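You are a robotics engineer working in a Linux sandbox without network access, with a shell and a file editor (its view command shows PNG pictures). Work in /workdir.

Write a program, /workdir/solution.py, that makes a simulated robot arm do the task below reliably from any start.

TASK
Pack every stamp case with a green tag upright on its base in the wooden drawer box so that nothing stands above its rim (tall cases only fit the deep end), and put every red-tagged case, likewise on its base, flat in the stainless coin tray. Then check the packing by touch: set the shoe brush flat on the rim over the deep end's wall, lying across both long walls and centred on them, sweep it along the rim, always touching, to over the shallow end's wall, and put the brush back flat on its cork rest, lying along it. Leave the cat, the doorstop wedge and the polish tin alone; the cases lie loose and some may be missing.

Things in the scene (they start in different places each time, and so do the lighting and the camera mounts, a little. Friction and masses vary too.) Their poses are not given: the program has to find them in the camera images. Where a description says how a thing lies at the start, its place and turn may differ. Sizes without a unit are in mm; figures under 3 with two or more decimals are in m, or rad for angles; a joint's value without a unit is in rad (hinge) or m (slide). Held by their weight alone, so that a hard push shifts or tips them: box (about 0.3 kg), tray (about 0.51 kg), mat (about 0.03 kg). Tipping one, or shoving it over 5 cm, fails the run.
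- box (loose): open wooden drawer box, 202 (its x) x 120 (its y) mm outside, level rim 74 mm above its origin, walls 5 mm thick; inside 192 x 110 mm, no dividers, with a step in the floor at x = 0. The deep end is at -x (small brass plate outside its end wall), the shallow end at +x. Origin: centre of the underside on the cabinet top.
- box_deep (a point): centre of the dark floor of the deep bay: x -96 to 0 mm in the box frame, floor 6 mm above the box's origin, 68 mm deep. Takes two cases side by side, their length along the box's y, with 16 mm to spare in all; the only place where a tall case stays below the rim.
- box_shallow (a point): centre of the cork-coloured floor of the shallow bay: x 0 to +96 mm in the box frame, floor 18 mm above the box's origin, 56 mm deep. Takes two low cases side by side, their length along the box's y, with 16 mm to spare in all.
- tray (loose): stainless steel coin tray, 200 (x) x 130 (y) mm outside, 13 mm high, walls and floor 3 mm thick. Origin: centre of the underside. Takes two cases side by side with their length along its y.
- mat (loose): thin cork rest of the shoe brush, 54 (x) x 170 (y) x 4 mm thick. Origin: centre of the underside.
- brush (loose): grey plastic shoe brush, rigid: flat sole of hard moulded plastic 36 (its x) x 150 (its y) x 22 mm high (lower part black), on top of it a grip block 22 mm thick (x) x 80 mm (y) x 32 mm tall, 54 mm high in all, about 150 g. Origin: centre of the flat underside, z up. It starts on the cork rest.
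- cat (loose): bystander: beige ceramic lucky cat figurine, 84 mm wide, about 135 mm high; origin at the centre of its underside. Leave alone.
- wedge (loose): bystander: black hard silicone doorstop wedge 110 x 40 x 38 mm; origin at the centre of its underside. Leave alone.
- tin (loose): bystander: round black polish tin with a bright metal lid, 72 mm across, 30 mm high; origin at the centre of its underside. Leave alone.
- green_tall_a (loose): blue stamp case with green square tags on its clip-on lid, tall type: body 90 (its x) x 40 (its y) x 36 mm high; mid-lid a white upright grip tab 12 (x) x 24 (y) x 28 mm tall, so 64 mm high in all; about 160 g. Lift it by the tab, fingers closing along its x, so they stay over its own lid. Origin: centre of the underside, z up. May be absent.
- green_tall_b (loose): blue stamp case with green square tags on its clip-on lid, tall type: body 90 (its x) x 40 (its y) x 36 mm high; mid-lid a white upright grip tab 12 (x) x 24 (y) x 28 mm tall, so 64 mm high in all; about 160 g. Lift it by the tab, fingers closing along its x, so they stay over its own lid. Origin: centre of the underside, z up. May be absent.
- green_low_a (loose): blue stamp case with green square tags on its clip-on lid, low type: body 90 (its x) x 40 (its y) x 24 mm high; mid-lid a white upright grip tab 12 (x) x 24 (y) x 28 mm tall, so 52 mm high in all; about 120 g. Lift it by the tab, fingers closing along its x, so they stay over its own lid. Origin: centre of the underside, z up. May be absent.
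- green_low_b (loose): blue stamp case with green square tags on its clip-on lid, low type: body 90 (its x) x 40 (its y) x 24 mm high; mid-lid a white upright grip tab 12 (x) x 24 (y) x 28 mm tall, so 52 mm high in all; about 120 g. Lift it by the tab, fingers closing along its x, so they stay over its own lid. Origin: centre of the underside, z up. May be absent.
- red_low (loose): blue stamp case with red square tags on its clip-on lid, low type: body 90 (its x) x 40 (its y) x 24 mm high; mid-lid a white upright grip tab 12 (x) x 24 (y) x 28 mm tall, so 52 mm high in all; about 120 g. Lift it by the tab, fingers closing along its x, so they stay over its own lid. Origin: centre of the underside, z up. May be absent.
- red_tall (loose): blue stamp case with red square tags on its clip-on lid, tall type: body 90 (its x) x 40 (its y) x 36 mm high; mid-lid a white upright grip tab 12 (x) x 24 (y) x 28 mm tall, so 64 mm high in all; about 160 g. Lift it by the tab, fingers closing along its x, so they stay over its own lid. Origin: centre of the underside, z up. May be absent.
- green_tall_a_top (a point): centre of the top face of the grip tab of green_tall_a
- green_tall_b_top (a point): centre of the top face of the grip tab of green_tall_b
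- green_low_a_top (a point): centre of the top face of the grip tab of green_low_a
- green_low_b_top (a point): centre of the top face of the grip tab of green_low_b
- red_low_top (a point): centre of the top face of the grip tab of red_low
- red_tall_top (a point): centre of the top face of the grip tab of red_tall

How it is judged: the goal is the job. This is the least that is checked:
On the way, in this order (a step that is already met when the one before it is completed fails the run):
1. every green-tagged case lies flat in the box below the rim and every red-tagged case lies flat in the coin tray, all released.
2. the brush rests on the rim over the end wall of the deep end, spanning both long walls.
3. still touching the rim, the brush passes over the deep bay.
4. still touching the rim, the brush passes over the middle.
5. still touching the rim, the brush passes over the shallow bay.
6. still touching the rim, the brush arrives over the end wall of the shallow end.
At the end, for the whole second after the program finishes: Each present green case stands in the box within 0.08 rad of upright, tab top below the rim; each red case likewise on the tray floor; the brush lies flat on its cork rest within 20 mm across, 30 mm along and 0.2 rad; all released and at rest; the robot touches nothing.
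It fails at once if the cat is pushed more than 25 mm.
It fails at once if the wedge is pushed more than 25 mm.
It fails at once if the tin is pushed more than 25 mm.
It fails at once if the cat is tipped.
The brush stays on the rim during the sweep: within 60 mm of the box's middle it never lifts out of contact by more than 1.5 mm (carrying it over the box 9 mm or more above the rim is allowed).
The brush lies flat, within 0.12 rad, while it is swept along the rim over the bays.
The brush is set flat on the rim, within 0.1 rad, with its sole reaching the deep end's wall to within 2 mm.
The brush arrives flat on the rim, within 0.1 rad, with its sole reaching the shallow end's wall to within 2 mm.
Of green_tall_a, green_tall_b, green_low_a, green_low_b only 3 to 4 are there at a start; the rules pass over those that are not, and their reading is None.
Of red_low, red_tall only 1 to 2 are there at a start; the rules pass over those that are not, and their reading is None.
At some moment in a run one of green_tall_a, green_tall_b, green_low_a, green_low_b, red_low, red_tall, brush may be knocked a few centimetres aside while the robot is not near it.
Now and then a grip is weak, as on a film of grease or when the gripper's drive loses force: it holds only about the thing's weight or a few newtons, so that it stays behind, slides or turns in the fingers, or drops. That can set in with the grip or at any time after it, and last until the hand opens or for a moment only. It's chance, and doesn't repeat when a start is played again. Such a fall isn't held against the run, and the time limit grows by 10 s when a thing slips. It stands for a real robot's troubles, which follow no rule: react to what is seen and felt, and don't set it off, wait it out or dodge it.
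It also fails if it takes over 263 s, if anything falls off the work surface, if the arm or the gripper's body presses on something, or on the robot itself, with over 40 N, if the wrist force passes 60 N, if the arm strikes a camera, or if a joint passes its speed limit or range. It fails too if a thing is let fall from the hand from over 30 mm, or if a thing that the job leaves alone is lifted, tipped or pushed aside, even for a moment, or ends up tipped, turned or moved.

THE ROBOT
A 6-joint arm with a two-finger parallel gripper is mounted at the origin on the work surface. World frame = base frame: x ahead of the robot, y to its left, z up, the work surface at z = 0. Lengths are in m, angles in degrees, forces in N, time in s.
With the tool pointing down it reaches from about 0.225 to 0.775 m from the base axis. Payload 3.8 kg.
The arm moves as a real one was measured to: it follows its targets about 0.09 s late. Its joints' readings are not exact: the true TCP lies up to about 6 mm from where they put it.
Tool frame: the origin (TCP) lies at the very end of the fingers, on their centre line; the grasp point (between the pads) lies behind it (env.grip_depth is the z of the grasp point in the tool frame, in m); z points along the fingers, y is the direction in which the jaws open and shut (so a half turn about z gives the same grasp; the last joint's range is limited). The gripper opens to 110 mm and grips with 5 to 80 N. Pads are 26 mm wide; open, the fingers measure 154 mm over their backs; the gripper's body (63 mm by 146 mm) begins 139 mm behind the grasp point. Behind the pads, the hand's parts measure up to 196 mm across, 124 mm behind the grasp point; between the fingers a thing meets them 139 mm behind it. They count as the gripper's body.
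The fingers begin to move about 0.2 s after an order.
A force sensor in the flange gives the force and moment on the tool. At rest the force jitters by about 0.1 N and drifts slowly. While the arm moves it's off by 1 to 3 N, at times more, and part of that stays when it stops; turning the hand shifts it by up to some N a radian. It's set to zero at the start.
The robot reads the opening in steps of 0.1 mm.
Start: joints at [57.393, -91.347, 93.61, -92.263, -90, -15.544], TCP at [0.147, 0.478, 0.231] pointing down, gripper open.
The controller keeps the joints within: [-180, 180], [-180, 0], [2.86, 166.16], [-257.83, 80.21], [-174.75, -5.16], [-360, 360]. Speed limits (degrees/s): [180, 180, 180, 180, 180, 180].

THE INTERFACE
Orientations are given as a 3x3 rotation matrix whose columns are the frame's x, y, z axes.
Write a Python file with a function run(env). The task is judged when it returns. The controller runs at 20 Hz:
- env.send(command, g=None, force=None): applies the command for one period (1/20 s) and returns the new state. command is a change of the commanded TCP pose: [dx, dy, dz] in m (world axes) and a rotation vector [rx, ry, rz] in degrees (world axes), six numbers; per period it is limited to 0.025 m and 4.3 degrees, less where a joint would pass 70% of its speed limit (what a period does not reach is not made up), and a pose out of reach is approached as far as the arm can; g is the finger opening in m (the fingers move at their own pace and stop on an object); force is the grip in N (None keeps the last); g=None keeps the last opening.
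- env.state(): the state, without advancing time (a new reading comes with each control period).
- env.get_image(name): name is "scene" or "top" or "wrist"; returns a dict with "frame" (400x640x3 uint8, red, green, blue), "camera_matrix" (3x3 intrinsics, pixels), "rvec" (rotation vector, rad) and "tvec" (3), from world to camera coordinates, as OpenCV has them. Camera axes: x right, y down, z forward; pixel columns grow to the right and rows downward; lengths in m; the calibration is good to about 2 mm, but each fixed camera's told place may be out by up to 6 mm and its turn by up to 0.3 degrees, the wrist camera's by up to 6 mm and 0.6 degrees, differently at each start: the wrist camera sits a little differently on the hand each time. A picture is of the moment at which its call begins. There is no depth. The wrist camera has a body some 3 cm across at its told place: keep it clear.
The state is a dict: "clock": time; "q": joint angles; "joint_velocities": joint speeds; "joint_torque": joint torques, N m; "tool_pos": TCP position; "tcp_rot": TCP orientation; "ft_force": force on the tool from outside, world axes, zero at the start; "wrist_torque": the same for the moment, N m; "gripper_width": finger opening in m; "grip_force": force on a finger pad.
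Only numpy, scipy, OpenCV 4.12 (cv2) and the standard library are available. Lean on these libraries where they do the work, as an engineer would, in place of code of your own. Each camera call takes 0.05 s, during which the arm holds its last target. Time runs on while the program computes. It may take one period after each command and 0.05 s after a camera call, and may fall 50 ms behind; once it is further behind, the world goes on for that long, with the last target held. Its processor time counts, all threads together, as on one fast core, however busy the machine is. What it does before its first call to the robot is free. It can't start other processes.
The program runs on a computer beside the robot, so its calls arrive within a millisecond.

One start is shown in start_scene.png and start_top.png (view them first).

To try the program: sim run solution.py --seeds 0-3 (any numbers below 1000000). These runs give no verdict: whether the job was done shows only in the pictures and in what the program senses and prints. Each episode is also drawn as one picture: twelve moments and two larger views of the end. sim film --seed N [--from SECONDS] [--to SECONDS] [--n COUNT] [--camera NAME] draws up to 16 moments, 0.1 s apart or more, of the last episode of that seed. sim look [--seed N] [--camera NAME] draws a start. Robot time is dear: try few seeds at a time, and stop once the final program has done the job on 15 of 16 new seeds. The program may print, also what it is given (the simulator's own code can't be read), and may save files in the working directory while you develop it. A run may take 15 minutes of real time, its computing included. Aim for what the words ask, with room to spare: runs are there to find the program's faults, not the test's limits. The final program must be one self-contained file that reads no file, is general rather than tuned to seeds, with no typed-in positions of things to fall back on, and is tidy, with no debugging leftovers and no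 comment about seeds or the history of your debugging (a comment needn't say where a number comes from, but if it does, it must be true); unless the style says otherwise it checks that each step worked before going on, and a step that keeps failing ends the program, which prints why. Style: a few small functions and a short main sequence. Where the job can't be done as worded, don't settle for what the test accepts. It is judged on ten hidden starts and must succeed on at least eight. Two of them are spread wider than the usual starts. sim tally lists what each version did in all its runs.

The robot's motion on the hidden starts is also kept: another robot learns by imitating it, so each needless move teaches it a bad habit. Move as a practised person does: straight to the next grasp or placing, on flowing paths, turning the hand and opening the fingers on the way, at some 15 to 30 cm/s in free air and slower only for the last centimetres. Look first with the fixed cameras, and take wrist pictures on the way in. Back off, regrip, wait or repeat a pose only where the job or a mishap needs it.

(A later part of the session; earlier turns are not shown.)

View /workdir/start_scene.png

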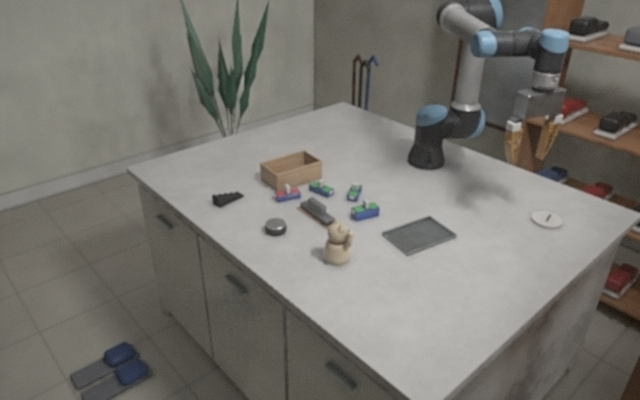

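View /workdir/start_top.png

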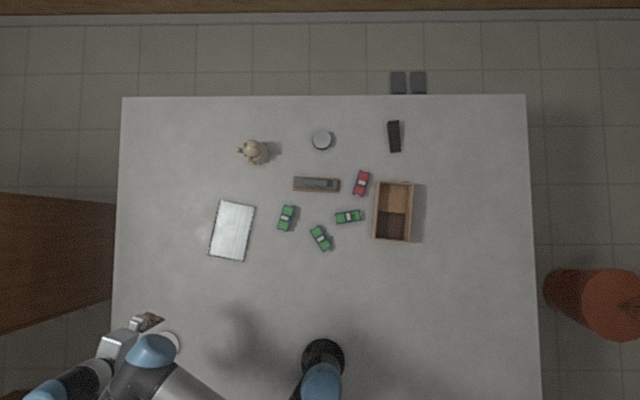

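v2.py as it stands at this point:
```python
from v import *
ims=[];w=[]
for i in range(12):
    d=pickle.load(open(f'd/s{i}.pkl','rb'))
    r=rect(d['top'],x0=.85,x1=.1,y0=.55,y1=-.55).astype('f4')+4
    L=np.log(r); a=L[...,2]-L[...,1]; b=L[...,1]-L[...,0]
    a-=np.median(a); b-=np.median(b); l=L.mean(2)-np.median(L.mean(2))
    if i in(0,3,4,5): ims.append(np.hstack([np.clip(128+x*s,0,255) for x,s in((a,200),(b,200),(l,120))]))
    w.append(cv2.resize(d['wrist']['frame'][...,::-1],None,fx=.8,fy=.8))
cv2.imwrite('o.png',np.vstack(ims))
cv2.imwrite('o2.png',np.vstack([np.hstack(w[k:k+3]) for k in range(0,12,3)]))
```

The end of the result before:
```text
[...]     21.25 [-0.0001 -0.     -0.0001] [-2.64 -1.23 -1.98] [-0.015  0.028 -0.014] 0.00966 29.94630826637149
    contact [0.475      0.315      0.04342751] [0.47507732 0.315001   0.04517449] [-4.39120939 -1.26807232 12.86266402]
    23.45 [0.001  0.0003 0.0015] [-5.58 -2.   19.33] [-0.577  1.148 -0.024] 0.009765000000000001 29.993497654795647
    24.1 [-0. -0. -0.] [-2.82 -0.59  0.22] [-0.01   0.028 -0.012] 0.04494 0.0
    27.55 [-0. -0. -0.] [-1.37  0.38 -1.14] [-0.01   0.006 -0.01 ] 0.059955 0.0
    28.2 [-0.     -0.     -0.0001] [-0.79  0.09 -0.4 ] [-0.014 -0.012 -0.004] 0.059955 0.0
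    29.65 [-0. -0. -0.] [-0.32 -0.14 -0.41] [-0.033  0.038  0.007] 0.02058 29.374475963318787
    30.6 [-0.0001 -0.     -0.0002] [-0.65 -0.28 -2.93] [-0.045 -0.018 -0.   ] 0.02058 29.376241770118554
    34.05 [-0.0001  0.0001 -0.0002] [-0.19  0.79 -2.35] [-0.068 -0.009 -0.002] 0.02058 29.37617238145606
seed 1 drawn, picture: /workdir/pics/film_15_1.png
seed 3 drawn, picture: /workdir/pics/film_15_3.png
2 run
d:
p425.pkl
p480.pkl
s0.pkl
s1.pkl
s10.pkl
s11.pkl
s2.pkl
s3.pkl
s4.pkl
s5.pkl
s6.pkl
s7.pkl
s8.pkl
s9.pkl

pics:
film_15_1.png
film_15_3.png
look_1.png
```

```bash
cd /workdir; cat > v3.py <<'E'
import pickle,cv2,numpy as np,sys
top,pics,log=pickle.load(open(sys.argv[1],'rb'))
print([p['tag'] for p in pics])
P=[p for p in pics if p['tag'] in sys.argv[2].split(',')][-12:]
ims=[cv2.putText(p['frame'][...,::-1].copy(),p['tag'],(5,20),0,.7,(0,255,255),2) for p in P]
while len(ims)%3: ims.append(ims[0]*0)
cv2.imwrite(sys.argv[3],np.vstack([np.hstack(ims[k:k+3]) for k in range(0,len(ims),3)]))
E
python3 v3.py d/p480.pkl case13,case085,pre,held,box,tray,brush13,brush085,brushheld,brushbox o.png;python3 v3.py d/p425.pkl case085,case_mv,box_mv,box,tray,placed,open o2.png
```

View /workdir/o.png

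View /workdir/o2.png

```text
['start', 'case_mv', 'case_mv', 'case_mv', 'case_mv', 'case_mv', 'case13', 'case085', 'case_mv', 'case_mv', 'case_mv', 'case13', 'case085', 'pre', 'held0', 'held', 'box_mv', 'box_mv', 'box_mv', 'box_mv', 'box_mv', 'box', 'tray_mv', 'tray_mv', 'tray_mv', 'tray_mv', 'tray_mv', 'tray', 'placed', 'open', 'brush13', 'brush085', 'brushheld', 'brushbox']
['start', 'case_mv', 'case_mv', 'case_mv', 'case_mv', 'case_mv', 'case_mv', 'case13', 'case085', 'case_mv', 'case_mv', 'case_mv', 'case13', 'case085', 'pre', 'held0', 'held', 'box_mv', 'box_mv', 'box_mv', 'box_mv', 'box_mv', 'box_mv', 'box', 'tray_mv', 'tray_mv', 'tray_mv', 'tray_mv', 'tray_mv', 'tray_mv', 'tray', 'placed', 'open', 'brush13', 'brush085', 'brushheld', 'brushbox']
```

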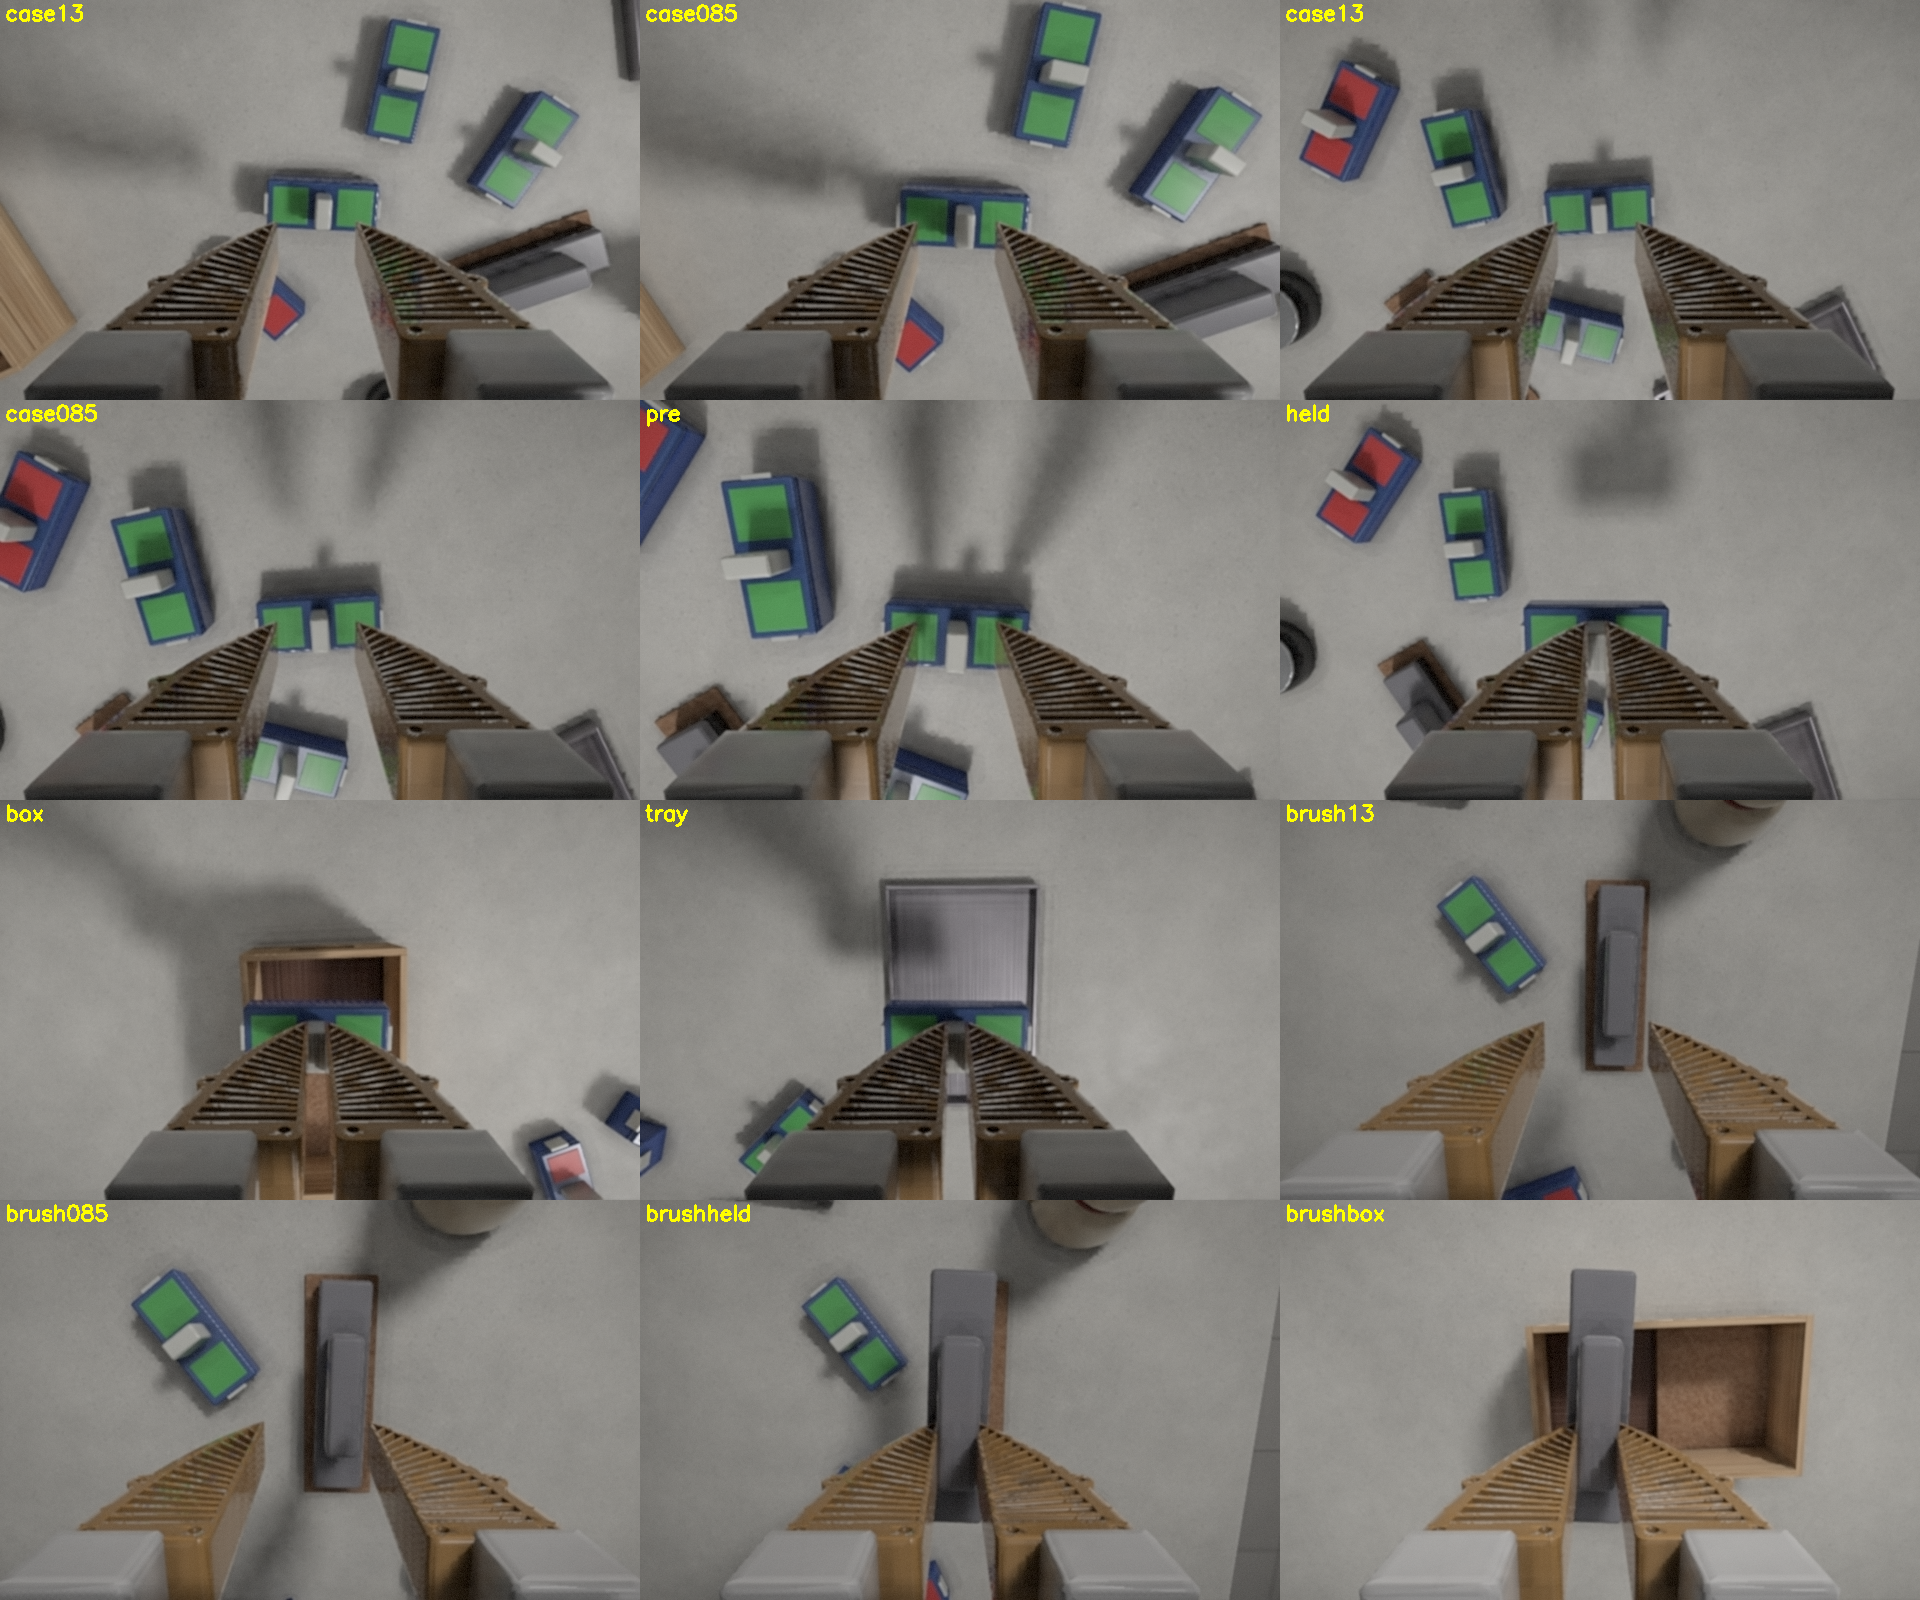

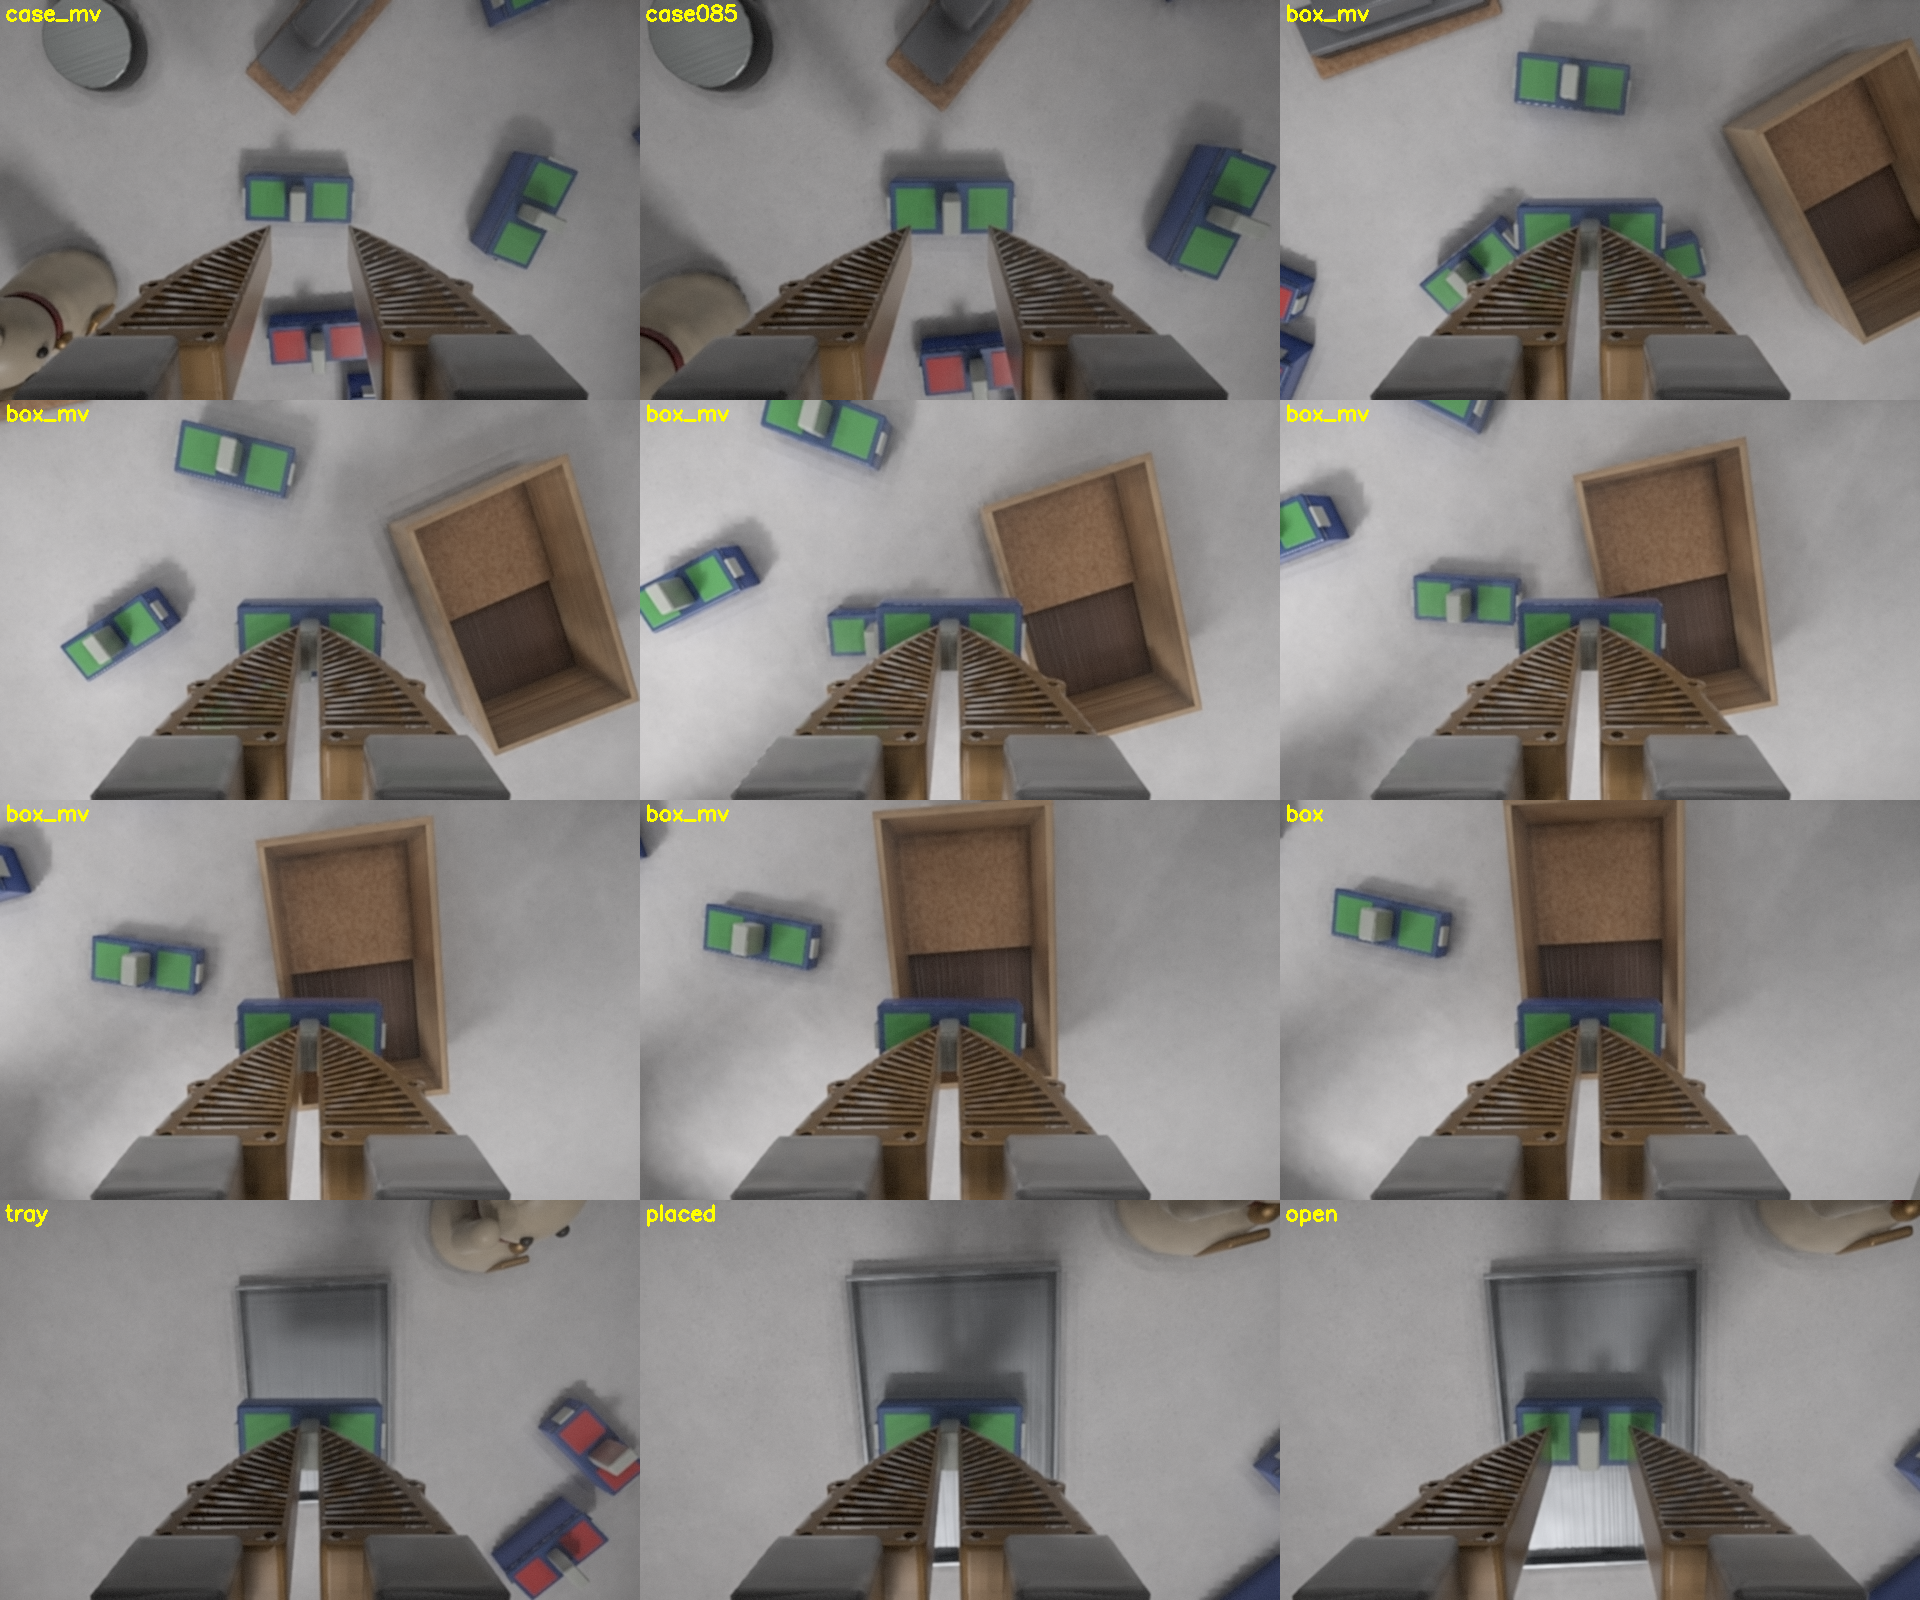

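```bash
cd /workdir; cat > v4.py <<'E'
import pickle,cv2,numpy as np
top,pics,log=pickle.load(open('d/p480.pkl','rb'))
g=lambda t:[p for p in pics if p['tag']==t][-1]['frame'][...,::-1]
z=lambda a,s:cv2.resize(a,None,fx=s,fy=s,interpolation=cv2.INTER_CUBIC)
a=z(g('start')[200:400,0:300],3); b=z(g('pre')[50:250,50:350],3);c=z(g('brush085')[60:310,200:575],2.4)
d=z(pickle.load(open('d/s4.pkl','rb'))['wrist']['frame'][200:400,340:640,::-1],3)
cv2.imwrite('o.png',np.vstack([np.hstack([a,d]),np.hstack([b,c])]))
import sys
for f in ('d/p480.pkl','d/p425.pkl'):
  top,pics,log=pickle.load(open(f,'rb'))
  for p in pics[:8]:
    R=cv2.Rodrigues(p['rvec'])[0];c=-R.T@p['tvec'];s=p['s'];print(p['tag'],(s['tcp_rot'].T@(c-s['tool_pos'])).round(4),round(p['s2']['clock']-s['clock'],3))
  F=np.array([l[2]['ft_force'] for l in log]); print(np.round(F[::6,2],1))
E
python3 v4.py
```

View /workdir/o.png

```text
start [-0.0715  0.0006 -0.2217] 0.05
case_mv [-0.0715  0.0006 -0.2217] 0.05
case_mv [-0.0715  0.0006 -0.2217] 0.05
case_mv [-0.0715  0.0006 -0.2217] 0.05
case_mv [-0.0715  0.0006 -0.2217] 0.05
case_mv [-0.0715  0.0006 -0.2217] 0.05
case13 [-0.0715  0.0006 -0.2217] 0.05
case085 [-0.0715  0.0006 -0.2217] 0.05
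[ 0.1 -0.1 -0.7 -0.6 -0.3 -1.3  0.3 -0.2 -0.   0.  -1.  -0.9 -0.4 -0.8
  0.1  1.  -0.8 -0.9 -0.4  0.2 -1.1 -1.2 -1.4 -0.8 -0.2  1.8 -2.1  1.2
 -2.1 -0.4 -0.4 -0.6 -0.5 -3.2 -1.9 -2.4 -2.7 -2.6 -1.4 -2.4 -2.1 -0.5
 -2.  -3.1 -1.8 -1.7 -2.9 -2.3 -3.1 -1.7 -2.4 -1.6 -2.1 -2.  -2.2 -1.
 -1.4 -2.8 -2.  -2.1 -1.5 -1.4 -2.  -1.7 -1.3 -1.5 -1.6 19.3 -0.5  0.2
 -1.8  0.1 -0.4 -0.6  0.  -2.  -0.3  0.  -0.7 -0.9 -1.   1.1 -0.7  0.7
 -1.4 -0.3 -0.4 -0.4 -3.2 -1.5 -3.3 -2.3 -1.6 -2.2 -2.9 -2.5 -2.7 -1.5
 -2.5 -1.9 -2.6 -2.4]
start [-0.0715  0.0006 -0.2217] 0.05
case_mv [-0.0715  0.0006 -0.2217] 0.05
case_mv [-0.0715  0.0006 -0.2217] 0.05
case_mv [-0.0715  0.0006 -0.2217] 0.05
case_mv [-0.0715  0.0006 -0.2217] 0.05
case_mv [-0.0715  0.0006 -0.2217] 0.05
case_mv [-0.0715  0.0006 -0.2217] 0.05
case13 [-0.0715  0.0006 -0.2217] 0.05
[ 0.1  0.2  0.   0.8  0.5 -1.  -0.7 -0.6  0.1  1.   0.5  0.3  0.3 -0.2
  0.2  0.   1.5 -1.8  0.5 -0.2  0.1 -0.5 -0.5 -0.2  0.   0.7  2.6 -0.4
  2.3 -0.6  0.3 -0.2 -0.2 -0.1 -1.9 -0.4 -1.1 -1.8 -1.5 -0.4 -0.5 -0.9
 -2.1 -1.3 -0.7 -0.9 -0.6 -0.8 -1.1 -1.2 -1.  -0.8 -1.4 -0.3 -0.8 -1.1
 -1.  -0.6 -2.4 -1.  -0.9 -0.8 -0.9 -1.6 -0.8 -0.7 -0.6 -2.5 -0.6 -0.7
 -0.1 -0.9 15.7 15.7  0.2 -1.7 -0.3 -0.2  0.4  0.6  0.6 -0.1 -0.1 -0.1
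 -0.4  0.4 -0.7 -0.6  0.1  0.  -0.3 -0.1  1.5 -0.7  2.6 -1.8  0.5  0.3
  0.6 -1.   0.1  0.3 -0.6  0.1 -0.3 -0.3  0.2  0.2  1.   0.1 -0.2]
```

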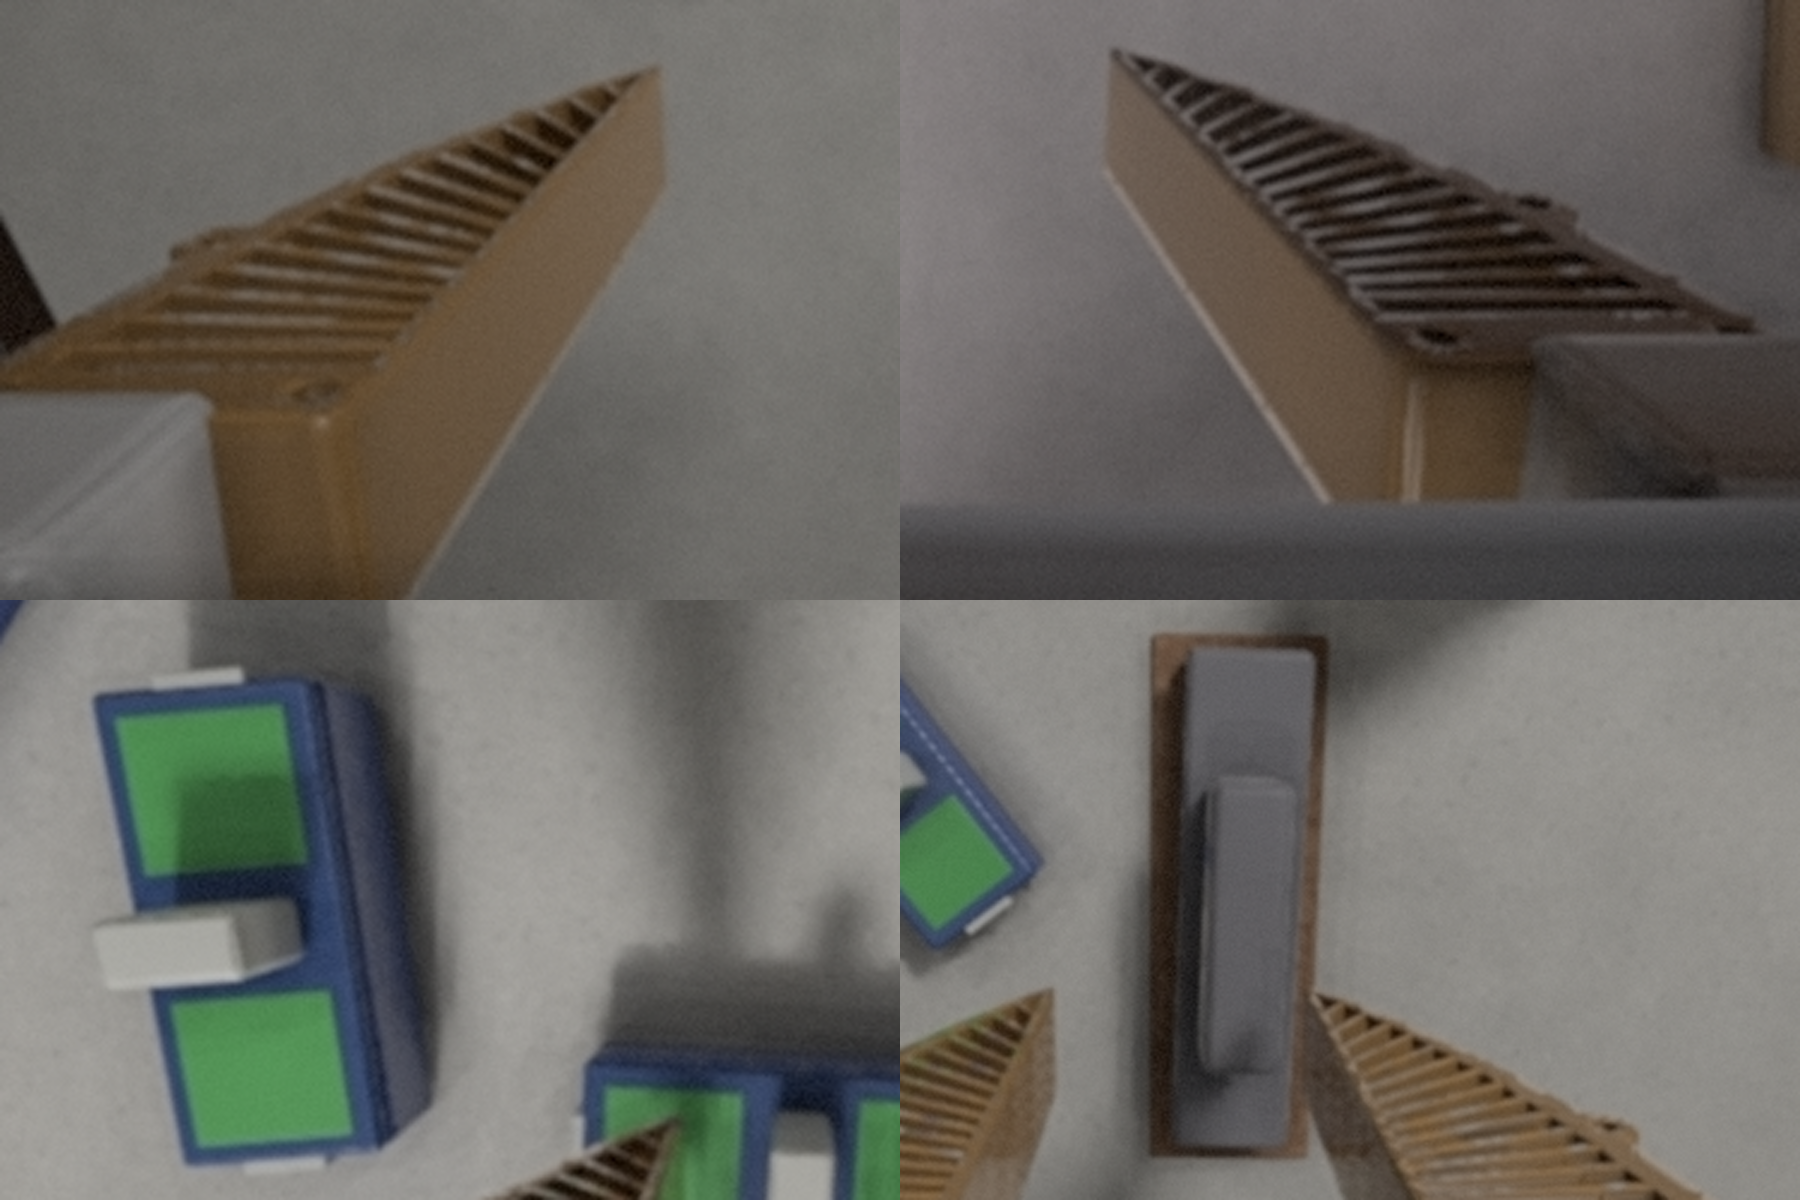

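```bash
cd /workdir; cat > see.py <<'E'
"""Pack the stamp cases, sweep the box's rim with the shoe brush and put the brush back."""
import itertools
from dataclasses import dataclass, field

import cv2
import numpy as np
from scipy.optimize import least_squares, linear_sum_assignment
from scipy.spatial.transform import Rotation

cv2.setNumThreads(1)

# A pose is [x, y, z, yaw, tilt about own x, tilt about own y, body height], in m and rad.
X, Y, Z, YAW, ROLL, PITCH, HEIGHT = range(7)
LOW, TALL, TAB = 0.024, 0.036, 0.028
RIM, SOLE, MAT, TRAY_RIM = 0.074, 0.022, 0.004, 0.013
AREA = (0.56, 0.0), (0.34, 0.62)  # centre and half size of the searched part of the work surface


# ---------------------------------------------------------------- geometry

def rotation(vector):
    return cv2.Rodrigues(np.asarray(vector, float))[0]


def turned(point, yaw):
    """A point turned about the vertical."""
    return rotation([0, 0, yaw]) @ point


def wrap(angle):
    """The smallest equivalent turn of something that looks the same after a half turn."""
    return (angle + np.pi / 2) % np.pi - np.pi / 2


def to_world(pose, points):
    axes = rotation([0, 0, pose[YAW]]) @ rotation([pose[ROLL], pose[PITCH], 0])
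    return np.asarray(points) @ axes.T + pose[:3]


def block(length, width, bottom, top, x=0.0):
    """The eight corners of a cuboid."""
    return list(itertools.product((x - length / 2, x + length / 2), (-width / 2, width / 2), (bottom, top)))


def finger_corners(opening, side):
    """A finger as a wedge in the tool frame."""
    pad = opening / 2
    return np.array([(x, side * (pad + y), z) for x in (-0.013, 0.013)
                     for y, z in ((0, 0), (0.001, 0), (0, -0.115), (0.035, -0.115))])


# ---------------------------------------------------------------- colours (the work surface is 1, 1, 1)

def ratio(a, b):
    return (a - b) / (a + b + 0.1)


def green(c):
    return np.clip(ratio(c[..., 1], np.maximum(c[..., 0], c[..., 2])) / 0.15, 0, 1)


def red(c):
    return np.clip((ratio(c[..., 0], c[..., 1]) - 2 * np.maximum(ratio(c[..., 1], c[..., 2]), 0) - 0.05) / 0.15, 0, 1)


def blue(c):
    return np.clip(ratio(c[..., 2], c[..., 0]) / 0.2, 0, 1)


def brown(c):
    return np.clip(np.minimum(ratio(c[..., 0], c[..., 1]), 1.5 * ratio(c[..., 1], c[..., 2])) / 0.09, 0, 1)


def white(c):
    return np.clip(np.minimum(np.minimum(c[..., 0], c[..., 1]), c[..., 2]), 0, 1)


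def grey(c):
    level = c[..., 1]
    neutral = np.clip(1.3 - np.abs(ratio(c[..., 0], c[..., 2]) + 0.02) / 0.12, 0, 1)
    return neutral * np.clip((0.9 - level) / 0.3, 0, 1) * np.clip((level - 0.15) / 0.1, 0, 1)


TAG_COLOURS = {"green": green, "red": red}


def outline(kind, height):
    """The convex parts of a thing: their corners, and the colour inside (None: it only hides others)."""
    if kind in TAG_COLOURS:
        tags = [(block(TAG, TAG, height, height, x), TAG_COLOURS[kind]) for x in (-TX, TX)]
        return tags + [(block(0.09, 0.04, 0, height), blue), (block(0.012, 0.024, height, height + TAB), None)]
    return {"box": [(block(0.202, 0.12, 0, RIM), brown)],
            "tray": [(block(0.2, 0.13, 0, TRAY_RIM), grey)],
            "mat": [(block(0.054, 0.17, 0, MAT), brown)],
            "brush": [(block(0.036, 0.15, 0, SOLE), grey), (block(0.022, 0.08, SOLE, 0.054), None)]}[kind]
TAG,TX=.03,.026

def corners(kind, pose):
    return to_world(pose, [p for part, _ in outline(kind, pose[HEIGHT]) for p in part])


# ---------------------------------------------------------------- pictures

class View:
    """A picture with its camera's pose, and the outlines of what is known to block the sight."""

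    def __init__(self, image):
        self.frame, self.matrix = image["frame"], image["camera_matrix"]
        self.rot, self.shift = rotation(image["rvec"]), np.array(image["tvec"], float)
        pixels = self.frame[100:300:6, 130:510:6].reshape(-1, 3).astype(np.float32)
        plain = np.ptp(pixels, axis=1) <= np.percentile(np.ptp(pixels, axis=1) / (pixels.max(1) + 1), 40) * pixels.max(1) + 4
        self.surface = np.percentile(pixels[plain], 60, axis=0).astype(np.float32)
        self.blocked = []

    def project(self, points):
        p = (points @ self.rot.T + self.shift) @ self.matrix.T
        return p[..., :2] / p[..., 2:]

    def colours(self, pixels):
        return cv2.remap(self.frame, pixels.astype(np.float32), None, cv2.INTER_LINEAR,
                         borderValue=self.surface.tolist()) / self.surface

    def plan(self, z, origin, shape, step):
        """The level plane at height z as a map whose columns go along x and rows along y."""
        plane = np.c_[self.rot[:, :2] * step, self.rot @ [*origin, z] + self.shift]
        return cv2.warpPerspective(self.frame, self.matrix @ plane, tuple(shape), borderValue=self.surface.tolist(),
                                   flags=cv2.INTER_LINEAR | cv2.WARP_INVERSE_MAP) / self.surface

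    def clear(self, pixels, blockers):
        """Which pixels lie in the picture and well outside the given convex bodies."""
        mask = np.zeros(self.frame.shape[:2], np.uint8)
        mask[5:-5, 5:-5] = 1
        for body in self.blocked + blockers:
            hull = cv2.convexHull(self.project(body).round().astype(np.int32))
            cv2.fillConvexPoly(mask, hull, 0)
            cv2.polylines(mask, [hull], True, 0, 5)
        column, row = np.clip(pixels, 0, np.array(mask.shape[::-1]) - 1).astype(int).T
        return mask[row, column] > 0


def search(view, layers, score, centre, half, step=0.004, turns=np.radians(np.arange(-90, 90, 5))):
    """Score every place and turn in a window; returns the best score and its (x, y, yaw) for each place.

    layers maps a name to (height, function of the colours); score(at) rates a pose from
    at(name, points), the layer's mean at points given in the thing's own frame."""
    pad = int(score.radius / step) + 2
    size = (2 * np.array(half) / step).astype(int) + 1
    origin = np.array(centre[:2]) - half
    maps = {name: cv2.blur(np.float32(function(view.plan(z, origin - pad * step, size + 2 * pad, step))), (blur, blur))
            for name, (z, function, blur) in layers.items()}
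E
cat > t1.py <<'E'
from see import *
import pickle,time
np.set_printoptions(precision=2,suppress=True,linewidth=200)
def find_edges(view,pts,colours,reach,skip=None):
    px=view.project(pts); A,B,F,T,N=[],[],[],[],[]
    blockers=[pts[8*k:8*k+8] for k,c in enumerate(colours) if c is None]
    steps=np.arange(-reach-1,reach+1.1,.5)
    for k,colour in enumerate(colours):
        if colour is None: continue
        hull=8*k+cv2.convexHull(px[8*k:8*k+8].astype('f4'),returnPoints=False).ravel()
        rows=[]
        for a,b in zip(hull,np.roll(hull,-1)):
            d=px[b]-px[a]; L=np.hypot(*d)
            rows+=[(a,b,s/L,d[1]/L,-d[0]/L) for s in np.arange(4,L-3,max(3.5,L/20))]
        rows=np.array(rows); a,b,f,n=rows[:,0].astype(int),rows[:,1].astype(int),rows[:,2:3],rows[:,3:]
        P=pts[a]*(1-f)+pts[b]*f
        p=view.project(P); ok=view.clear(p,blockers)
        if skip: ok&=skip(P)
        a,b,f,n,p=a[ok],b[ok],f[ok],n[ok],p[ok]
        if not len(a): continue
        line=p[:,None]+steps[:,None]*n[:,None]; t=n[:,None,::-1]*[1,-1]
        c=sum(view.colours(line+s*t) for s in(-1.3,0,1.3))/3
        if reach>3: m=colour(c); g=m[:,:-4]-m[:,4:]
        else: g=np.linalg.norm(c[:,:-4]-c[:,4:],axis=2)
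        s=steps[2:-2]; g=g*(1-.4*(s/reach)**2) if reach>3 else g
        i=g.argmax(1); r=np.arange(len(i)); best=g[r,i]
        ok=(best>(.15 if reach>3 else .05))&(i>0)&(i<len(s)-1)
        w=np.maximum(g-.7*best[:,None],0)*(abs(s-s[i,None])<1.6)
        off=(w*s).sum(1)/(w.sum(1)+1e-9)
        for l,x in zip((A,B,F,T,N),(a,b,f,p+off[:,None]*n,n)): l.append(x[ok])
    return [np.concatenate(l) for l in (A,B,F,T,N)]
def fit(view,model,colours,mean,sig,reaches,skip=None):
    x=np.zeros(len(mean))
    for reach in reaches:
        a,b,f,t,n=find_edges(view,model(mean+sig*x),colours,reach,skip)
        def gaps(x):
            p=model(mean+sig*x); return ((view.project(p[a]*(1-f)+p[b]*f)-t)*n).sum(1)
        sc=max(.6,reach/5)
        def res(x):
            e=gaps(x)/sc; return np.r_[np.sign(e)*np.sqrt(np.log1p(e*e))*.6,x]
        r=least_squares(res,x+1e-3,method='lm',xtol=1e-2,ftol=1e-3); x=r.x
    e=gaps(x)
    return mean+sig*x,e,t,np.sqrt(np.diag(np.linalg.inv(r.jac.T@r.jac)))*sig
def draw(view,pts,t,e,crop=None):
    im=cv2.resize(view.frame[...,::-1],None,fx=2,fy=2,interpolation=cv2.INTER_CUBIC)
    for k in range(0,len(pts),8): cv2.polylines(im,[cv2.convexHull(((view.project(pts[k:k+8])*2+.5)*16).astype('i4'))],True,(0,255,255),1,cv2.LINE_AA,4)
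    for p,x in zip(t,e): cv2.circle(im,tuple((p*2+1).astype(int)),1,(255,255,0) if abs(x)<1 else (255,0,255),-1)
    return im
def calib(im,s):
    v=View(im); tool=np.vstack([finger_corners(s['gripper_width'],k) for k in(-1,1)])
    cam=(tool@s['tcp_rot'].T+s['tool_pos'])@v.rot.T+v.shift
    v.rot,v.shift=np.eye(3),np.zeros(3)
    model=lambda m:cam@rotation(m[3:]).T+m[:3]
    fc=lambda c:np.maximum(brown(c),np.clip((.8-c[...,1])/.4,0,1))
    m,e,t,sd=fit(v,model,[fc,fc],np.zeros(6),np.array([.004]*3+[.006]*3),(24,10,4,2.5),skip=lambda P:P[:,2]>.165)
    return m,e,t,sd,v,model
if __name__=='__main__':
    ims=[];M=[]
    for i in range(12):
        d=pickle.load(open(f'd/s{i}.pkl','rb')); t0=time.time()
        m,e,t,sd,v,model=calib(d['wrist'],d['s']); M.append(m)
        print(i,m[:3]*1e3,np.degrees(m[3:]),len(e),np.mean(abs(e)<1).round(2),np.median(abs(e)).round(2),round(time.time()-t0,3))
        ims.append(draw(v,model(m),t,e)[400:,150:1130])
    print(np.mean(M,0)*1e3)
    cv2.imwrite('o.png',np.vstack([np.hstack(ims[k:k+2]) for k in range(0,10,2)]))
E
export OPENBLAS_NUM_THREADS=1; python3 t1.py
```

View /workdir/o.png

```text
0 [ 2.32  2.5  -2.18] [-0.14 -0.33 -0.4 ] 57 0.89 0.19 0.04
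1 [-0.27 -0.58 -3.89] [-0.11 -0.03 -0.06] 62 0.87 0.18 0.054
2 [-3.48  1.53 -1.61] [-0.13 -0.22 -0.19] 60 0.88 0.17 0.062
3 [-0.11  2.96  0.53] [-0.09  0.31  0.3 ] 63 0.84 0.21 0.07
4 [ 0.57 -3.12  2.65] [-0.05 -0.22 -0.44] 62 0.87 0.18 0.061
5 [ 2.08  0.53 -5.62] [-0.09 -0.17 -0.3 ] 56 0.89 0.15 0.062
6 [ 1.32 -5.2  -0.12] [0.05 0.01 0.13] 61 0.89 0.14 0.057
7 [-1.84 -0.15 -2.69] [-0.11  0.07 -0.1 ] 61 0.89 0.2 0.056
8 [-2.68  0.48 -2.3 ] [-0.13  0.24  0.41] 62 0.9 0.19 0.064
9 [-3.41  1.43  2.33] [-0.12 -0.24 -0.24] 63 0.87 0.19 0.069
10 [ 2.88 -0.4  -2.78] [-0.06 -0.09  0.03] 59 0.83 0.21 0.082
11 [1.56 3.13 1.59] [-0.14  0.18 -0.02] 62 0.85 0.17 0.043
[-0.09  0.26 -1.17 -1.63 -0.73 -1.26]
```

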